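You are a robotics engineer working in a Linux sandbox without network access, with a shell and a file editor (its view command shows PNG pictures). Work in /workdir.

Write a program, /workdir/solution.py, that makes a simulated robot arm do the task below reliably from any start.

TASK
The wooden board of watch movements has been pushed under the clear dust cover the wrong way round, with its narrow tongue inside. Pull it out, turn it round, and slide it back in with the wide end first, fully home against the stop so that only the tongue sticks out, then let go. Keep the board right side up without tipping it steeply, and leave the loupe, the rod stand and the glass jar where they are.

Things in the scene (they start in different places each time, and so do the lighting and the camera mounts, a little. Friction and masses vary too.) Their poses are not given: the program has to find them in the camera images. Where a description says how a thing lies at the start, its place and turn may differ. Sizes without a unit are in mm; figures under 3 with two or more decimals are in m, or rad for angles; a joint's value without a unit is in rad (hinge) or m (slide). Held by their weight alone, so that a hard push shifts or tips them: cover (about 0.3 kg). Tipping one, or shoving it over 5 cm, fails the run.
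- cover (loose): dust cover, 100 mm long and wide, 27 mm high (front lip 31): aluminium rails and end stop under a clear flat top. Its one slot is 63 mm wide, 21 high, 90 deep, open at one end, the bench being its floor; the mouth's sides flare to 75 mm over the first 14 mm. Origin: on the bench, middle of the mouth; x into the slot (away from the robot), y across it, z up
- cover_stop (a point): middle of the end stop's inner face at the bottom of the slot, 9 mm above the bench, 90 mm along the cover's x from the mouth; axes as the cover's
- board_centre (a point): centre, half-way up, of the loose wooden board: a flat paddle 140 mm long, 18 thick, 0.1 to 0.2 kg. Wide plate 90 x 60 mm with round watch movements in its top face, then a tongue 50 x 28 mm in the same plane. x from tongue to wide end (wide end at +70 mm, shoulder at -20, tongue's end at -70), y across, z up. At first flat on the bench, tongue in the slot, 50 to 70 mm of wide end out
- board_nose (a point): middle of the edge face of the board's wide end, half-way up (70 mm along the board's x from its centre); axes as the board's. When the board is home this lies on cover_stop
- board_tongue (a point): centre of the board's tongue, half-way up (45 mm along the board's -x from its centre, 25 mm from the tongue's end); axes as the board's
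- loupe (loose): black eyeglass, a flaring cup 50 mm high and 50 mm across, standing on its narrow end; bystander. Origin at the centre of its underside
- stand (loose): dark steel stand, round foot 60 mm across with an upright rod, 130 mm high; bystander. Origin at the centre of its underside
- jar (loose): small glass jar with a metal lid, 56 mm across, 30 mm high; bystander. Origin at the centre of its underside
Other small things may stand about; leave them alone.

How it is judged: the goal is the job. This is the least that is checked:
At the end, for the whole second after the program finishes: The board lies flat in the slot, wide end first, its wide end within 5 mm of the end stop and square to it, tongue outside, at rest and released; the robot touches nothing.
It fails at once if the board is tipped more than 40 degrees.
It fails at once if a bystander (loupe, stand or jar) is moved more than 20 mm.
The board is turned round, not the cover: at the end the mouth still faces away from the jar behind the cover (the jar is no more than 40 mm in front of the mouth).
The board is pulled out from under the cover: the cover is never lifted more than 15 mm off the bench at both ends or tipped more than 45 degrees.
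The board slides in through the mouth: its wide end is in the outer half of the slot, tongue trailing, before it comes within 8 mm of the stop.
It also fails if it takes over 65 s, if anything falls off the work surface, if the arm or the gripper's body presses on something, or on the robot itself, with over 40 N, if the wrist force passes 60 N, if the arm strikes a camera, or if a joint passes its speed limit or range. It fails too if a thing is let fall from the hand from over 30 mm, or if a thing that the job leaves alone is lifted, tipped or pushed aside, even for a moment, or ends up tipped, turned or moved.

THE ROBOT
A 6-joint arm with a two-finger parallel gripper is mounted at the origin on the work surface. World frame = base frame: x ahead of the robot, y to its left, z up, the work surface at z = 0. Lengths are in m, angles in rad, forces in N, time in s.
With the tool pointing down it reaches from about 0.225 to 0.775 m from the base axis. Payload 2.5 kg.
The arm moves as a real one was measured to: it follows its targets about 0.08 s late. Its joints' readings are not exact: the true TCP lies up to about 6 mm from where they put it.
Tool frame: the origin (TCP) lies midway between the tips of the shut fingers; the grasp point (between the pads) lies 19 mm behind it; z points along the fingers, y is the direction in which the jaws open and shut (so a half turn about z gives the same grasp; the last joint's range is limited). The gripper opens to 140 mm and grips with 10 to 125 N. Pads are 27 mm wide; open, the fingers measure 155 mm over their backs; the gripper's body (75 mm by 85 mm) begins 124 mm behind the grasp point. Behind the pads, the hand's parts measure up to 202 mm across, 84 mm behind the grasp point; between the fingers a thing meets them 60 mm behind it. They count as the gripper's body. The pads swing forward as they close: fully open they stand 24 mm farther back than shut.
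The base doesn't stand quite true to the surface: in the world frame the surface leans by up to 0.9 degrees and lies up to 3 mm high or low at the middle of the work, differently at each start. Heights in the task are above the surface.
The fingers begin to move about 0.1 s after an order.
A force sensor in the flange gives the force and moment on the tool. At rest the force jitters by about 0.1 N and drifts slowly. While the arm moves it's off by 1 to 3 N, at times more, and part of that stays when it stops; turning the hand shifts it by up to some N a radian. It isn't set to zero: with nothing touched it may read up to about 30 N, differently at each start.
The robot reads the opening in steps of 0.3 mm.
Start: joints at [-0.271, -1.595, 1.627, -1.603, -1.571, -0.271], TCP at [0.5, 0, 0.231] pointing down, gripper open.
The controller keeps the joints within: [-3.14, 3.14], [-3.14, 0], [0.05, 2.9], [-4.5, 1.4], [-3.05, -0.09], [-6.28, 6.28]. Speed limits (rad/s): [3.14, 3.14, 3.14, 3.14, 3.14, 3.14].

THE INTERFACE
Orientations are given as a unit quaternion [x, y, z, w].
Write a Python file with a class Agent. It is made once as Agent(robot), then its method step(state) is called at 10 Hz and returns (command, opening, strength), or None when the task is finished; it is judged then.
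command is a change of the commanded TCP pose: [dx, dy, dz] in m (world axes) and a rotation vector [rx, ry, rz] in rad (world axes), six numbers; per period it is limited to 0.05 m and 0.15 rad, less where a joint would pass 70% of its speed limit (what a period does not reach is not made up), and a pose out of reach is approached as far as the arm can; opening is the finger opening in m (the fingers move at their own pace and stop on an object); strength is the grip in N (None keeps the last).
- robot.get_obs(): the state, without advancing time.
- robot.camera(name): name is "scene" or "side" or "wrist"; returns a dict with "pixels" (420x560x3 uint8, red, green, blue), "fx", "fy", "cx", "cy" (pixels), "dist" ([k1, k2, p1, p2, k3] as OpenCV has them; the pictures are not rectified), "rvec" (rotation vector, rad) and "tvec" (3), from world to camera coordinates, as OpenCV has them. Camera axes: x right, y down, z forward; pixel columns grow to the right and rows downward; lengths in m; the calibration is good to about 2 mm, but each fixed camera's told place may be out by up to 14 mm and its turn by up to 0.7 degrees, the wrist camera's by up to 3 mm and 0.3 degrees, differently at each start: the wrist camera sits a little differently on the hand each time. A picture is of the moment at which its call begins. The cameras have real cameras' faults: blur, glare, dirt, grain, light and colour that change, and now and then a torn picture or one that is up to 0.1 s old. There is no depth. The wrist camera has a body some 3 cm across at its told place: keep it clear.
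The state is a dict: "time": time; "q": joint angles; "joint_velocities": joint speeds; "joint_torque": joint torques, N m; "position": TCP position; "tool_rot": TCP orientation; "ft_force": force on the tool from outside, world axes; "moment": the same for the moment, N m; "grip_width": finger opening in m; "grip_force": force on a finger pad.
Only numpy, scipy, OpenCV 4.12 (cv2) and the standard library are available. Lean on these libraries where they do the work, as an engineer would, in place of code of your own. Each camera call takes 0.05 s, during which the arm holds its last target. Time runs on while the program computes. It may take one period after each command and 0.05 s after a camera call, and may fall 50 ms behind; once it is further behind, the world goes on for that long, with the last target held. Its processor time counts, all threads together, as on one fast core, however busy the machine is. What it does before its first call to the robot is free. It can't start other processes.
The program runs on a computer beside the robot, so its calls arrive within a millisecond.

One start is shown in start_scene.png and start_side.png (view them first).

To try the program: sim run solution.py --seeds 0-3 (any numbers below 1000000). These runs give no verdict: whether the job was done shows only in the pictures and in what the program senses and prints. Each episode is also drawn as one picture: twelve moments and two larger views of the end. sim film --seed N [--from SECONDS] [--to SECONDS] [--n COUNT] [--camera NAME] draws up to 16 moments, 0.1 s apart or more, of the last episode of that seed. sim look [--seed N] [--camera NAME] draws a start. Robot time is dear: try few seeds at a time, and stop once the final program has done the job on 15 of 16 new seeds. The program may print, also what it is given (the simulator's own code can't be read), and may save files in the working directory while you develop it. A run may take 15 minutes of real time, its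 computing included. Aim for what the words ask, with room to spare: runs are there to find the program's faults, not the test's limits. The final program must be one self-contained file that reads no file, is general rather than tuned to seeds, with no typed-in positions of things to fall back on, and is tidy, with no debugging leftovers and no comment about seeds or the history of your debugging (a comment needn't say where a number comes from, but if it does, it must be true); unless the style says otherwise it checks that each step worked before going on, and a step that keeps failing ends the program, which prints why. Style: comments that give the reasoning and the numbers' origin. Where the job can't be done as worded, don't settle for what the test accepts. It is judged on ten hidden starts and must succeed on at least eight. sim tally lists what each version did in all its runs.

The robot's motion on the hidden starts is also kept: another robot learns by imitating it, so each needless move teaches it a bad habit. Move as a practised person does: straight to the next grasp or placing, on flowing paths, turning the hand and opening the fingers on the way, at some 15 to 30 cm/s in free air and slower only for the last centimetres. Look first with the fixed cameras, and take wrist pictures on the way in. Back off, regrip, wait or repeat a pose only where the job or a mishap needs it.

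View /workdir/start_scene.png

View /workdir/start_side.png

```bash
cd /workdir; ls -la; sim --help; sim run --help; sim look --help; sim film --help; nproc; python3 -V
```

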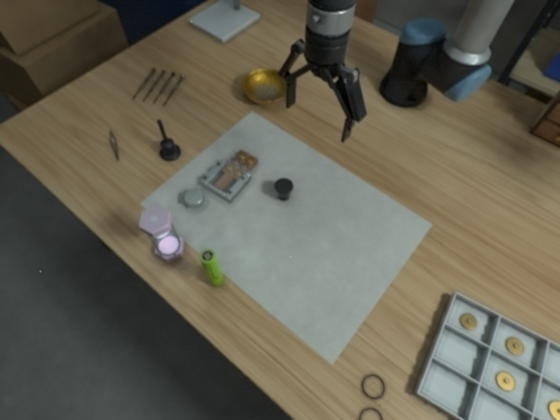

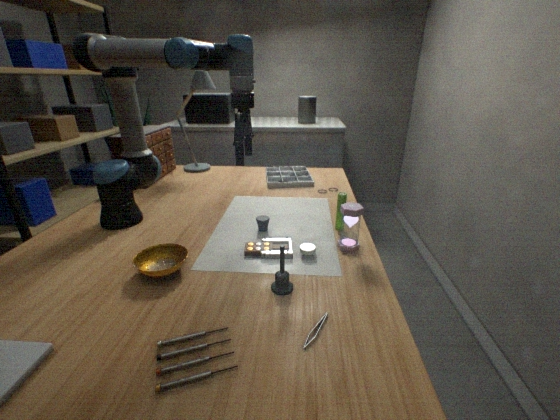

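```text
total 688
drwxr-xr-x  3 agent agent   4096 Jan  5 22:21 .
drwxr-xr-x 23 root  root    4096 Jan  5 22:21 ..
drwxr-xr-x  2 agent agent   4096 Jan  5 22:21 pics
-rw-r--r--  1 agent agent 262307 Jan  1  1970 start_scene.png
-rw-r--r--  1 agent agent 422966 Jan  1  1970 start_side.png
usage: sim [-h] {run,look,film,tally} ...

positional arguments:
  {run,look,film,tally}

options:
  -h, --help            show this help message and exit
usage: sim run [-h] [--seeds SEEDS] [--film] program

positional arguments:
  program

options:
  -h, --help     show this help message and exit
  --seeds SEEDS
  --film
usage: sim look [-h] [--seed SEED] [--camera CAMERA]

options:
  -h, --help       show this help message and exit
  --seed SEED
  --camera CAMERA
usage: sim film [-h] [--seed SEED] [--from START] [--to STOP] [--n N]
                [--camera CAMERA]

options:
  -h, --help       show this help message and exit
  --seed SEED
  --from START
  --to STOP
  --n N
  --camera CAMERA
4
Python 3.13.15
```

```bash
cd /workdir; for s in 0 1 2 3 4 5; do sim look --seed $s; done; sim look --seed 0 --camera wrist; sim look --seed 1 --camera side; ls pics; sim tally
```

```text
picture: /workdir/pics/look_1.png
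picture: /workdir/pics/look_2.png
picture: /workdir/pics/look_3.png
picture: /workdir/pics/look_4.png
picture: /workdir/pics/look_5.png
picture: /workdir/pics/look_6.png
picture: /workdir/pics/look_7.png
picture: /workdir/pics/look_8.png
look_1.png
look_2.png
look_3.png
look_4.png
look_5.png
look_6.png
look_7.png
look_8.png
no runs yet
```

```bash
cd /workdir; python3 -c "
import cv2,numpy as np
I=[cv2.imread(f'pics/look_{i}.png') for i in range(1,9)]
print([i.shape for i in I])
I.append(I[0]*0)
cv2.imwrite('m.png',np.vstack([np.hstack(I[i:i+3]) for i in (0,3,6)]))"
```

View /workdir/m.png

```text
[(420, 560, 3), (420, 560, 3), (420, 560, 3), (420, 560, 3), (420, 560, 3), (420, 560, 3), (420, 560, 3), (420, 560, 3)]
```

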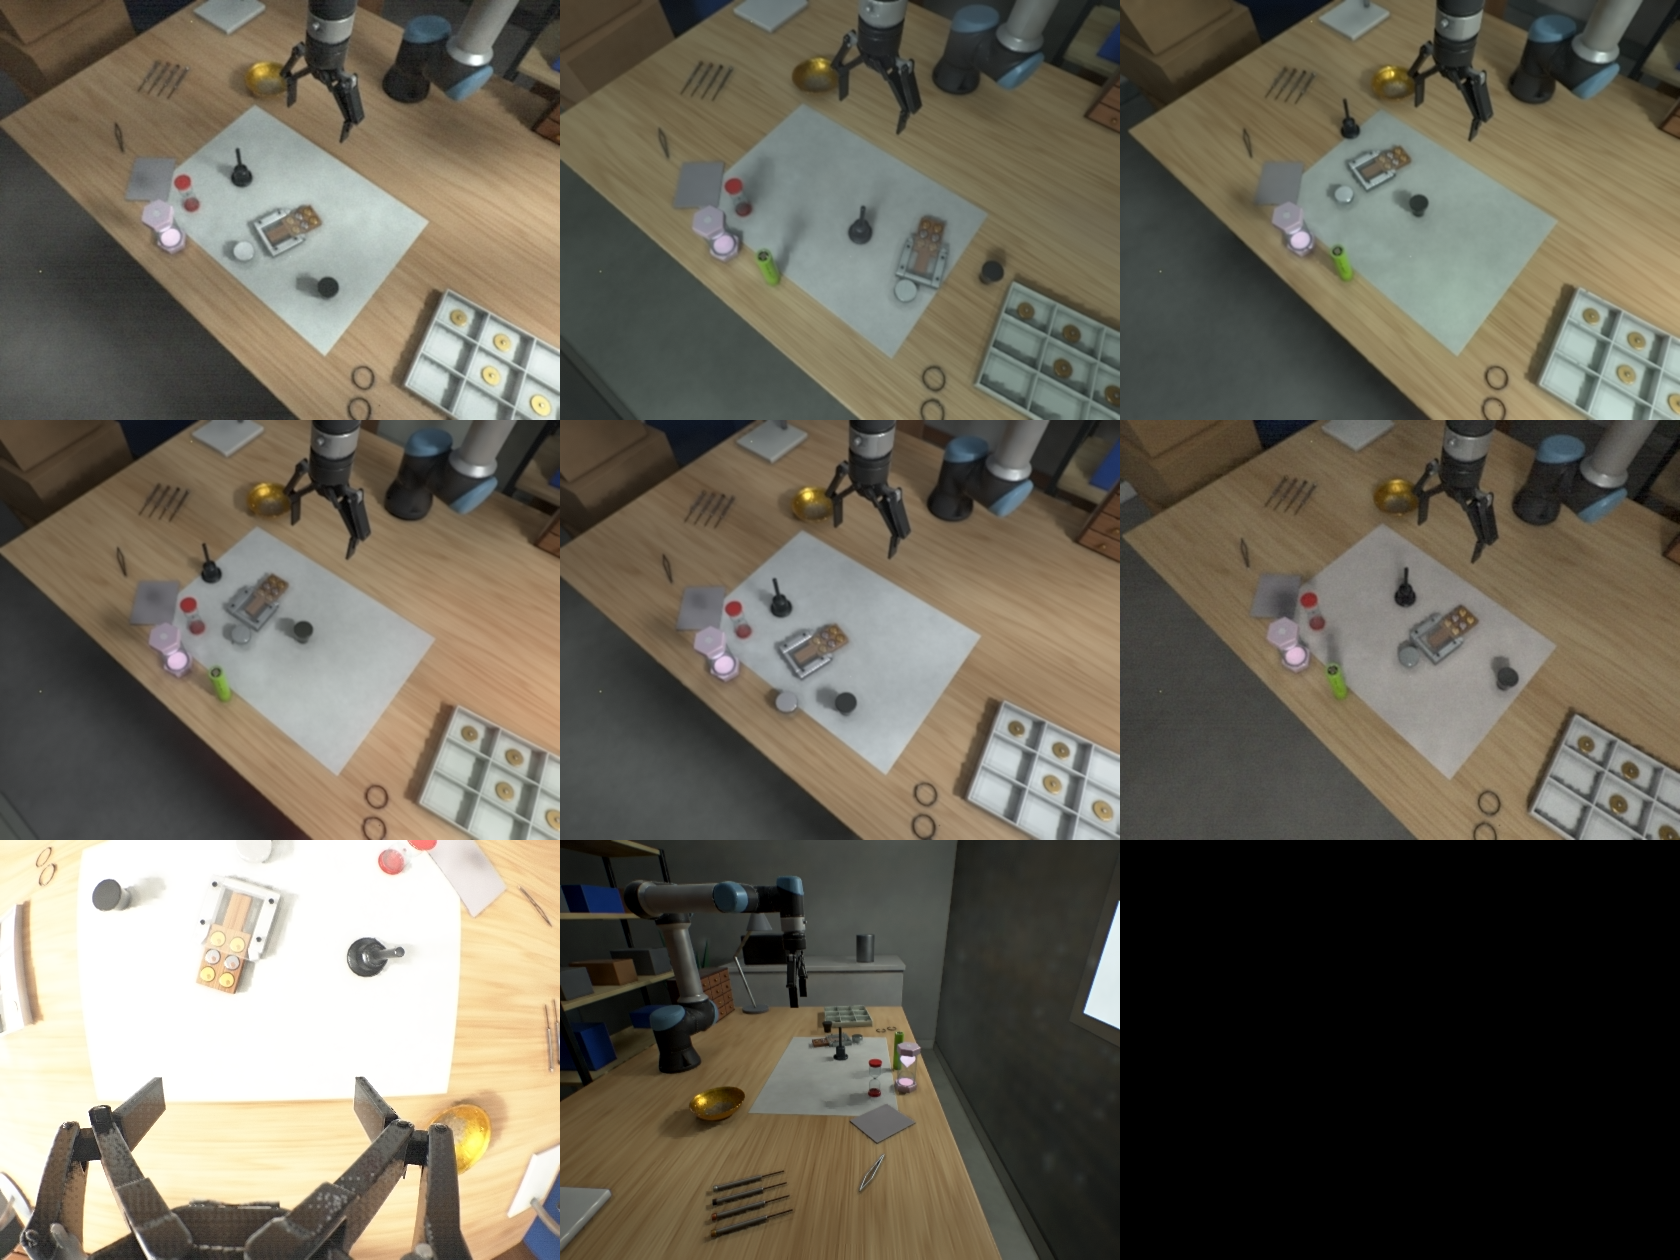

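```bash
cd /workdir; mkdir -p data; cat > probe0.py <<'E'
import pickle, numpy as np, hashlib, os, time
class Agent:
    def __init__(s, robot): s.r=robot; s.n=0; s.d=[]
    def step(s, st):
        s.d.append((st,{c:s.r.camera(c) for c in ("scene","side","wrist")}))
        s.n+=1
        if s.n==1:
            print(st)
            for c,v in s.d[0][1].items(): print(c,{k:x for k,x in v.items() if k!='pixels'})
        if s.n==3:
            f=f"/workdir/data/start_{hashlib.md5(s.d[0][1]['scene']['pixels'].tobytes()).hexdigest()[:6]}.pkl"
            pickle.dump(s.d,open(f,'wb')); print(f, st['time']); return None
        return [0]*6,0.14,None
E
time sim run probe0.py --seeds 0-7 | cut -c1-900; ls data
```

```text
seed 0: ran (1.95 s)
  peaks (forces smoothed over 0.04 s; joint_speed as a share of its limit): {'wrist_N': 0.03, 'joint_speed': 0.0}
  printed:
    {'time': 0.0, 'q': array([-0.27132 , -1.594512,  1.627236, -1.603488, -1.5708  , -0.271344]), 'joint_velocities': array([ 4.89965088e-04,  6.33150604e-06, -9.64532434e-04, -8.09317394e-04,
           -8.23653183e-04, -1.94268766e-04]), 'joint_torque': array([-1.84919941e-01, -2.23519981e+01, -2.36825707e+01, -2.67116582e+00,
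           -2.97292873e-02,  1.85322012e-02]), 'position': array([ 4.99991320e-01, -6.51383822e-07,  2.31185737e-01]), 'tool_rot': array([ 1.00000000e+00,  1.20000297e-05, -1.60642925e-05, -2.56262204e-06]), 'ft_force': array([  8.97040722,  16.8856811 , -28.26084102]), 'moment': array([ 0.31570503, -0.23845464, -0.04174891]), 'grip_force': 0.0, 'grip_width': 0.140112}
    scene {'fx': 383.55333333333334, 'fy': 383.55333333333334, 'cx': 279.5, 'cy': 209.5, 'dist': array([-0.05,  0.06,  0.  ,  0.  ,  0.  ]), 'rvec': array([ 1.17445833,  2.59024701, -0.65084668]), 'tvec': array([ 0.39545132, -0.38680306,  1.24163204])}
    side {'fx': 305.86500000000007, 'fy': 305.86500000000007, 'cx': 279.6633333333333, 'cy': 215.78833333333333, 'dist': array([0., 0., 0., 0., 0.]), 'rvec': array([ 1.97255136,  0.09119603, -0.05417044]), 'tvec': array([-0.62897503,  0.0118793 ,  1.21435845])}
    wrist {'fx': 295.61875000000003, 'fy': 296.2925, 'cx': 279.5, 'cy': 209.5, 'dist': array([-0.19121,  0.02   ,  0.     ,  0.     ,  0.     ]), 'rvec': array([-2.09224772,  2.09338545,  0.25376895]), 'tvec': array([-0.01721677,  0.45524384,  0.58112468])}
    /workdir/data/start_cc3b6e.pkl 0.5
seed 1: ran (1.95 s)
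  peaks (forces smoothed over 0.04 s; joint_speed as a share of its limit): {'wrist_N': 0.04, 'joint_speed': 0.0}
  printed:
    {'time': 0.0, 'q': array([-0.271296, -1.594488,  1.6272  , -1.603512, -1.5708  , -0.271284]), 'joint_velocities': array([-0.00014931,  0.00031318, -0.00070574, -0.00063978,  0.0011282 ,
            0.00051679]), 'joint_torque': array([ -0.05572053, -22.01481936, -23.68326844,  -2.68217104,
             0.04435276,   0.04310755]), 'position': array([5.00013219e-01, 5.25715218e-06, 2.31194280e-01]), 'tool_rot': array([ 1.00000000e+00, -6.00000337e-06,  1.27726806e-06,  2.26159328e-06]), 'ft_force': array([  2.4163579 , -16.35103752,  -7.2942777 ]), 'moment': array([-0.04503435,  0.10595145, -0.24489106]), 'grip_force': 0.0, 'grip_width': 0.140112}
    scene {'fx': 383.55333333333334, 'fy': 383.55333333333334, 'cx': 279.5, 'cy': 209.5, 'dist': array([-0.05,  0.06,  0.  ,  0.  ,  0.  ]), 'rvec': array([ 1.23832945,  2.54512002, -0.65886472]), 'tvec': array([ 0.37040969, -0.42416078,  1.20804441])}
    side {'fx': 305.86500000000007, 'fy': 305.86500000000007, 'cx': 279.6633333333333, 'cy': 215.78833333333333, 'dist': array([0., 0., 0., 0., 0.]), 'rvec': array([ 2.00210029,  0.04594047, -0.08753939]), 'tvec': array([-0.63175781,  0.0357259 ,  1.20918766])}
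    wrist {'fx': 295.61875000000003, 'fy': 296.2925, 'cx': 279.5, 'cy': 209.5, 'dist': array([-0.19121,  0.02   ,  0.     ,  0.     ,  0.     ]), 'rvec': array([-2.09224763,  2.09338549,  0.25376906]), 'tvec': array([-0.01721726,  0.45524404,  0.58112329])}
    /workdir/data/start_ef05af.pkl 0.5
seed 2: ran (1.95 s)
  peaks (forces smoothed over 0.04 s; joint_speed as a share of its limit): {'wrist_N': 0.02, 'joint_speed': 0.0}
  printed:
    {'time': 0.0, 'q': array([-0.271272, -1.594488,  1.627212, -1.6035  , -1.570812, -0.271272]), 'joint_velocities': array([-2.73986902e-04, -4.72314734e-04,  4.27591919e-05,  1.18930515e-03,
            6.71268424e-04, -4.45471961e-04]), 'joint_torque': array([ -0.21059778, -22.54959804, -23.6775745 ,  -2.66751771,
            -0.0309891 ,  -0.03326241]), 'position': array([5.00004013e-01, 1.55346066e-05, 2.31187179e-01]), 'tool_rot': array([ 1.00000000e+00,  7.96459407e-11, -1.18916041e-05,  4.82666965e-06]), 'ft_force': array([ -0.67387193,  -6.02240259, -24.32013311]), 'moment': array([ 0.4188733 , -0.04577079,  0.00043756]), 'grip_force': 0.0, 'grip_width': 0.140112}
    scene {'fx': 383.55333333333334, 'fy': 383.55333333333334, 'cx': 279.5, 'cy': 209.5, 'dist': array([-0.05,  0.06,  0.  ,  0.  ,  0.  ]), 'rvec': array([ 1.18811998,  2.59110736, -0.67875374]), 'tvec': array([ 0.41130649, -0.40567932,  1.22756287])}
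    side {'fx': 305.86500000000007, 'fy': 305.86500000000007, 'cx': 279.6633333333333, 'cy': 215.78833333333333, 'dist': array([0., 0., 0., 0., 0.]), 'rvec': array([ 2.01112059,  0.09512875, -0.03076142]), 'tvec': array([-0.6453339 , -0.00354177,  1.1998672 ])}
    wrist {'fx': 295.61875000000003, 'fy': 296.2925, 'cx': 279.5, 'cy': 209.5, 'dist': array([-0.19121,  0.02   ,  0.     ,  0.     ,  0.     ]), 'rvec': array([-2.09224791,  2.09338539,  0.25376892]), 'tvec': array([-0.01721604,  0.45524689,  0.58112127])}
    /workdir/data/start_1378f9.pkl 0.5
seed 3: ran (1.95 s)
  peaks (forces smoothed over 0.04 s; joint_speed as a share of its limit): {'wrist_N': 0.03, 'joint_speed': 0.0}
  printed:
    {'time': 0.0, 'q': array([-0.271284, -1.594488,  1.6272  , -1.6035  , -1.570764, -0.271296]), 'joint_velocities': array([-0.00063801,  0.00024383, -0.0004602 ,  0.00124121, -0.00075946,
           -0.0003911 ]), 'joint_torque': array([ 3.05776382e-02, -2.31935680e+01, -2.36504226e+01, -2.58935185e+00,
           -3.99240542e-03, -6.56783863e-03]), 'position': array([5.00012560e-01, 2.42894955e-05, 2.31193081e-01]), 'tool_rot': array([ 1.00000000e+00,  5.99993270e-06,  3.20252613e-07, -1.66879218e-05]), 'ft_force': array([8.04718386, 0.15110698, 1.10985097]), 'moment': array([-0.00398001, -0.1117641 ,  0.01917611]), 'grip_force': 0.0, 'grip_width': 0.140112}
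    scene {'fx': 383.55333333333334, 'fy': 383.55333333333334, 'cx': 279.5, 'cy': 209.5, 'dist': array([-0.05,  0.06,  0.  ,  0.  ,  0.  ]), 'rvec': array([ 1.21485297,  2.59583938, -0.67325692]), 'tvec': array([ 0.41229266, -0.41446937,  1.21688787])}
    side {'fx': 305.86500000000007, 'fy': 305.86500000000007, 'cx': 279.6633333333333, 'cy': 215.78833333333333, 'dist': array([0., 0., 0., 0., 0.]), 'rvec': array([ 1.99135568,  0.09773237, -0.02724627]), 'tvec': array([-0.62276472, -0.00245981,  1.17393784])}
    wrist {'fx': 295.61875000000003, 'fy': 296.2925, 'cx': 279.5, 'cy': 209.5, 'dist': array([-0.19121,  0.02   ,  0.     ,  0.     ,  0.     ]), 'rvec': array([-2.09224757,  2.09338552,  0.25376888]), 'tvec': array([-0.01721653,  0.45524465,  0.58112405])}
    /workdir/data/start_074585.pkl 0.5
seed 4: ran (1.95 s)
  peaks (forces smoothed over 0.04 s; joint_speed as a share of its limit): {'wrist_N': 0.03, 'joint_speed': 0.0}
  printed:
    {'time': 0.0, 'q': array([-0.271296, -1.594488,  1.627212, -1.603476, -1.570788, -0.271308]), 'joint_velocities': array([ 5.13936045e-06,  2.32546749e-04, -6.61389557e-04, -4.02204446e-05,
           -2.65763353e-04,  6.57885074e-05]), 'joint_torque': array([ 9.61758317e-03, -2.22613104e+01, -2.37097870e+01, -2.66405716e+00,
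           -4.24180802e-02, -2.53246494e-02]), 'position': array([4.99998274e-01, 1.36970477e-05, 2.31184779e-01]), 'tool_rot': array([ 1.00000000e+00,  5.99990772e-06, -2.02369899e-05, -9.95059312e-06]), 'ft_force': array([-20.23569016,  -1.85936633,  -6.02506062]), 'moment': array([-0.01604285,  0.55290532, -0.10887114]), 'grip_force': 0.0, 'grip_width': 0.140112}
    scene {'fx': 383.55333333333334, 'fy': 383.55333333333334, 'cx': 279.5, 'cy': 209.5, 'dist': array([-0.05,  0.06,  0.  ,  0.  ,  0.  ]), 'rvec': array([ 1.22739055,  2.53379497, -0.709332  ]), 'tvec': array([ 0.35694893, -0.3913796 ,  1.26350166])}
    side {'fx': 305.86500000000007, 'fy': 305.86500000000007, 'cx': 279.6633333333333, 'cy': 215.78833333333333, 'dist': array([0., 0., 0., 0., 0.]), 'rvec': array([ 1.99327015,  0.1215275 , -0.09389973]), 'tvec': array([-0.59487301,  0.0163039 ,  1.26884225])}
    wrist {'fx': 295.61875000000003, 'fy': 296.2925, 'cx': 279.5, 'cy': 209.5, 'dist': array([-0.19121,  0.02   ,  0.     ,  0.     ,  0.     ]), 'rvec': array([-2.09224749,  2.09338556,  0.25376918]), 'tvec': array([-0.01721798,  0.45524336,  0.58112308])}
    /workdir/data/start_6bc496.pkl 0.5
seed 5: ran (1.95 s)
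  peaks (forces smoothed over 0.04 s; joint_speed as a share of its limit): {'wrist_N': 0.03, 'joint_speed': 0.0}
  printed:
    {'time': 0.0, 'q': array([-0.271284, -1.594512,  1.6272  , -1.603524, -1.570788, -0.271332]), 'joint_velocities': array([ 4.18746819e-05,  9.17991963e-04, -6.86145168e-05, -1.52215316e-03,
            2.51240007e-04,  1.31109140e-04]), 'joint_torque': array([-3.07471188e-01, -2.25208339e+01, -2.37433820e+01, -2.63448206e+00,
           -8.78161361e-02,  2.15826503e-02]), 'position': array([5.00016723e-01, 1.45656693e-05, 2.31207042e-01]), 'tool_rot': array([1.00000000e+00, 2.40000826e-05, 2.02267596e-05, 1.30494192e-06]), 'ft_force': array([  3.71613445, -19.80713794,  -3.92636549]), 'moment': array([-1.3489827 , -0.32145268,  0.33960966]), 'grip_force': 0.0, 'grip_width': 0.140112}
    scene {'fx': 383.55333333333334, 'fy': 383.55333333333334, 'cx': 279.5, 'cy': 209.5, 'dist': array([-0.05,  0.06,  0.  ,  0.  ,  0.  ]), 'rvec': array([ 1.13285298,  2.61375689, -0.65783935]), 'tvec': array([ 0.44054377, -0.38210421,  1.21905333])}
    side {'fx': 305.86500000000007, 'fy': 305.86500000000007, 'cx': 279.6633333333333, 'cy': 215.78833333333333, 'dist': array([0., 0., 0., 0., 0.]), 'rvec': array([ 1.96836043,  0.05875416, -0.06847908]), 'tvec': array([-0.61304215,  0.05591812,  1.20964988])}
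    wrist {'fx': 295.61875000000003, 'fy': 296.2925, 'cx': 279.5, 'cy': 209.5, 'dist': array([-0.19121,  0.02   ,  0.     ,  0.     ,  0.     ]), 'rvec': array([-2.09224755,  2.09338541,  0.25376934]), 'tvec': array([-0.01721554,  0.45524661,  0.58112225])}
    /workdir/data/start_a41500.pkl 0.5
seed 6: ran (1.95 s)
  peaks (forces smoothed over 0.04 s; joint_speed as a share of its limit): {'wrist_N': 0.02, 'joint_speed': 0.0}
  printed:
    {'time': 0.0, 'q': array([-0.27132 , -1.594512,  1.6272  , -1.603512, -1.570824, -0.271272]), 'joint_velocities': array([-0.000615  ,  0.00054838, -0.00061999,  0.00049907, -0.00096937,
            0.00055597]), 'joint_torque': array([-1.59172094e-01, -2.21285267e+01, -2.37080663e+01, -2.62625373e+00,
            3.45767392e-02,  2.07268606e-02]), 'position': array([ 5.00009430e-01, -1.42553772e-05,  2.31205842e-01]), 'tool_rot': array([ 1.00000000e+00, -2.40001914e-05,  9.62258421e-06,  1.70384569e-05]), 'ft_force': array([-8.66753795, 22.5834328 ,  2.48456034]), 'moment': array([ 0.59205064,  0.30636602, -0.75413286]), 'grip_force': 0.0, 'grip_width': 0.140112}
    scene {'fx': 383.55333333333334, 'fy': 383.55333333333334, 'cx': 279.5, 'cy': 209.5, 'dist': array([-0.05,  0.06,  0.  ,  0.  ,  0.  ]), 'rvec': array([ 1.20948753,  2.57677494, -0.65798172]), 'tvec': array([ 0.38743507, -0.41317532,  1.23697209])}
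    side {'fx': 305.86500000000007, 'fy': 305.86500000000007, 'cx': 279.6633333333333, 'cy': 215.78833333333333, 'dist': array([0., 0., 0., 0., 0.]), 'rvec': array([ 1.97353468,  0.12400582, -0.04870582]), 'tvec': array([-0.61908528,  0.01914812,  1.22139491])}
    wrist {'fx': 295.61875000000003, 'fy': 296.2925, 'cx': 279.5, 'cy': 209.5, 'dist': array([-0.19121,  0.02   ,  0.     ,  0.     ,  0.     ]), 'rvec': array([-2.09224757,  2.09338557,  0.25376893]), 'tvec': array([-0.01721715,  0.45524409,  0.58112361])}
    /workdir/data/start_e10eac.pkl 0.5
seed 7: ran (1.95 s)
  peaks (forces smoothed over 0.04 s; joint_speed as a share of its limit): {'wrist_N': 0.02, 'joint_speed': 0.0}
  printed:
    {'time': 0.0, 'q': array([-0.271308, -1.594488,  1.6272  , -1.603536, -1.570788, -0.27132 ]), 'joint_velocities': array([-0.00018089,  0.00027473,  0.00038423, -0.00051139,  0.00135425,
           -0.0006402 ]), 'joint_torque': array([ -0.22145982, -22.69834898, -23.70765825,  -2.55426057,
            -0.07167097,  -0.06434396]), 'position': array([5.00022275e-01, 1.02077851e-06, 2.31196681e-01]), 'tool_rot': array([ 1.00000000e+00,  6.00005761e-06,  1.44462343e-05, -3.02922328e-07]), 'ft_force': array([  4.76848137, -15.83952999,   1.71165488]), 'moment': array([-0.34644045, -0.12873313, -0.20305898]), 'grip_force': 0.0, 'grip_width': 0.140112}
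    scene {'fx': 383.55333333333334, 'fy': 383.55333333333334, 'cx': 279.5, 'cy': 209.5, 'dist': array([-0.05,  0.06,  0.  ,  0.  ,  0.  ]), 'rvec': array([ 1.2059288 ,  2.58945278, -0.66574551]), 'tvec': array([ 0.40224892, -0.39807821,  1.19119614])}
    side {'fx': 305.86500000000007, 'fy': 305.86500000000007, 'cx': 279.6633333333333, 'cy': 215.78833333333333, 'dist': array([0., 0., 0., 0., 0.]), 'rvec': array([ 1.9921756 ,  0.06697602, -0.07101374]), 'tvec': array([-0.60328011,  0.02409357,  1.22321668])}
    wrist {'fx': 295.61875000000003, 'fy': 296.2925, 'cx': 279.5, 'cy': 209.5, 'dist': array([-0.19121,  0.02   ,  0.     ,  0.     ,  0.     ]), 'rvec': array([-2.09224753,  2.09338559,  0.25376871]), 'tvec': array([-0.01721855,  0.45524311,  0.58112274])}
    /workdir/data/start_d5c9b1.pkl 0.5
seed 0 drawn, picture: /workdir/pics/film_8_0.png
seed 1 drawn, picture: /workdir/pics/film_8_1.png
seed 2 drawn, picture: /workdir/pics/film_8_2.png
seed 3 drawn, picture: /workdir/pics/film_8_3.png
seed 4 drawn, picture: /workdir/pics/film_8_4.png
seed 5 drawn, picture: /workdir/pics/film_8_5.png
seed 6 drawn, picture: /workdir/pics/film_8_6.png
seed 7 drawn, picture: /workdir/pics/film_8_7.png
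8 run
start_074585.pkl
start_1378f9.pkl
start_6bc496.pkl
start_a41500.pkl
start_cc3b6e.pkl
start_d5c9b1.pkl
start_e10eac.pkl
start_ef05af.pkl

real	0m20.080s
user	0m0.038s
sys	0m0.008s
```

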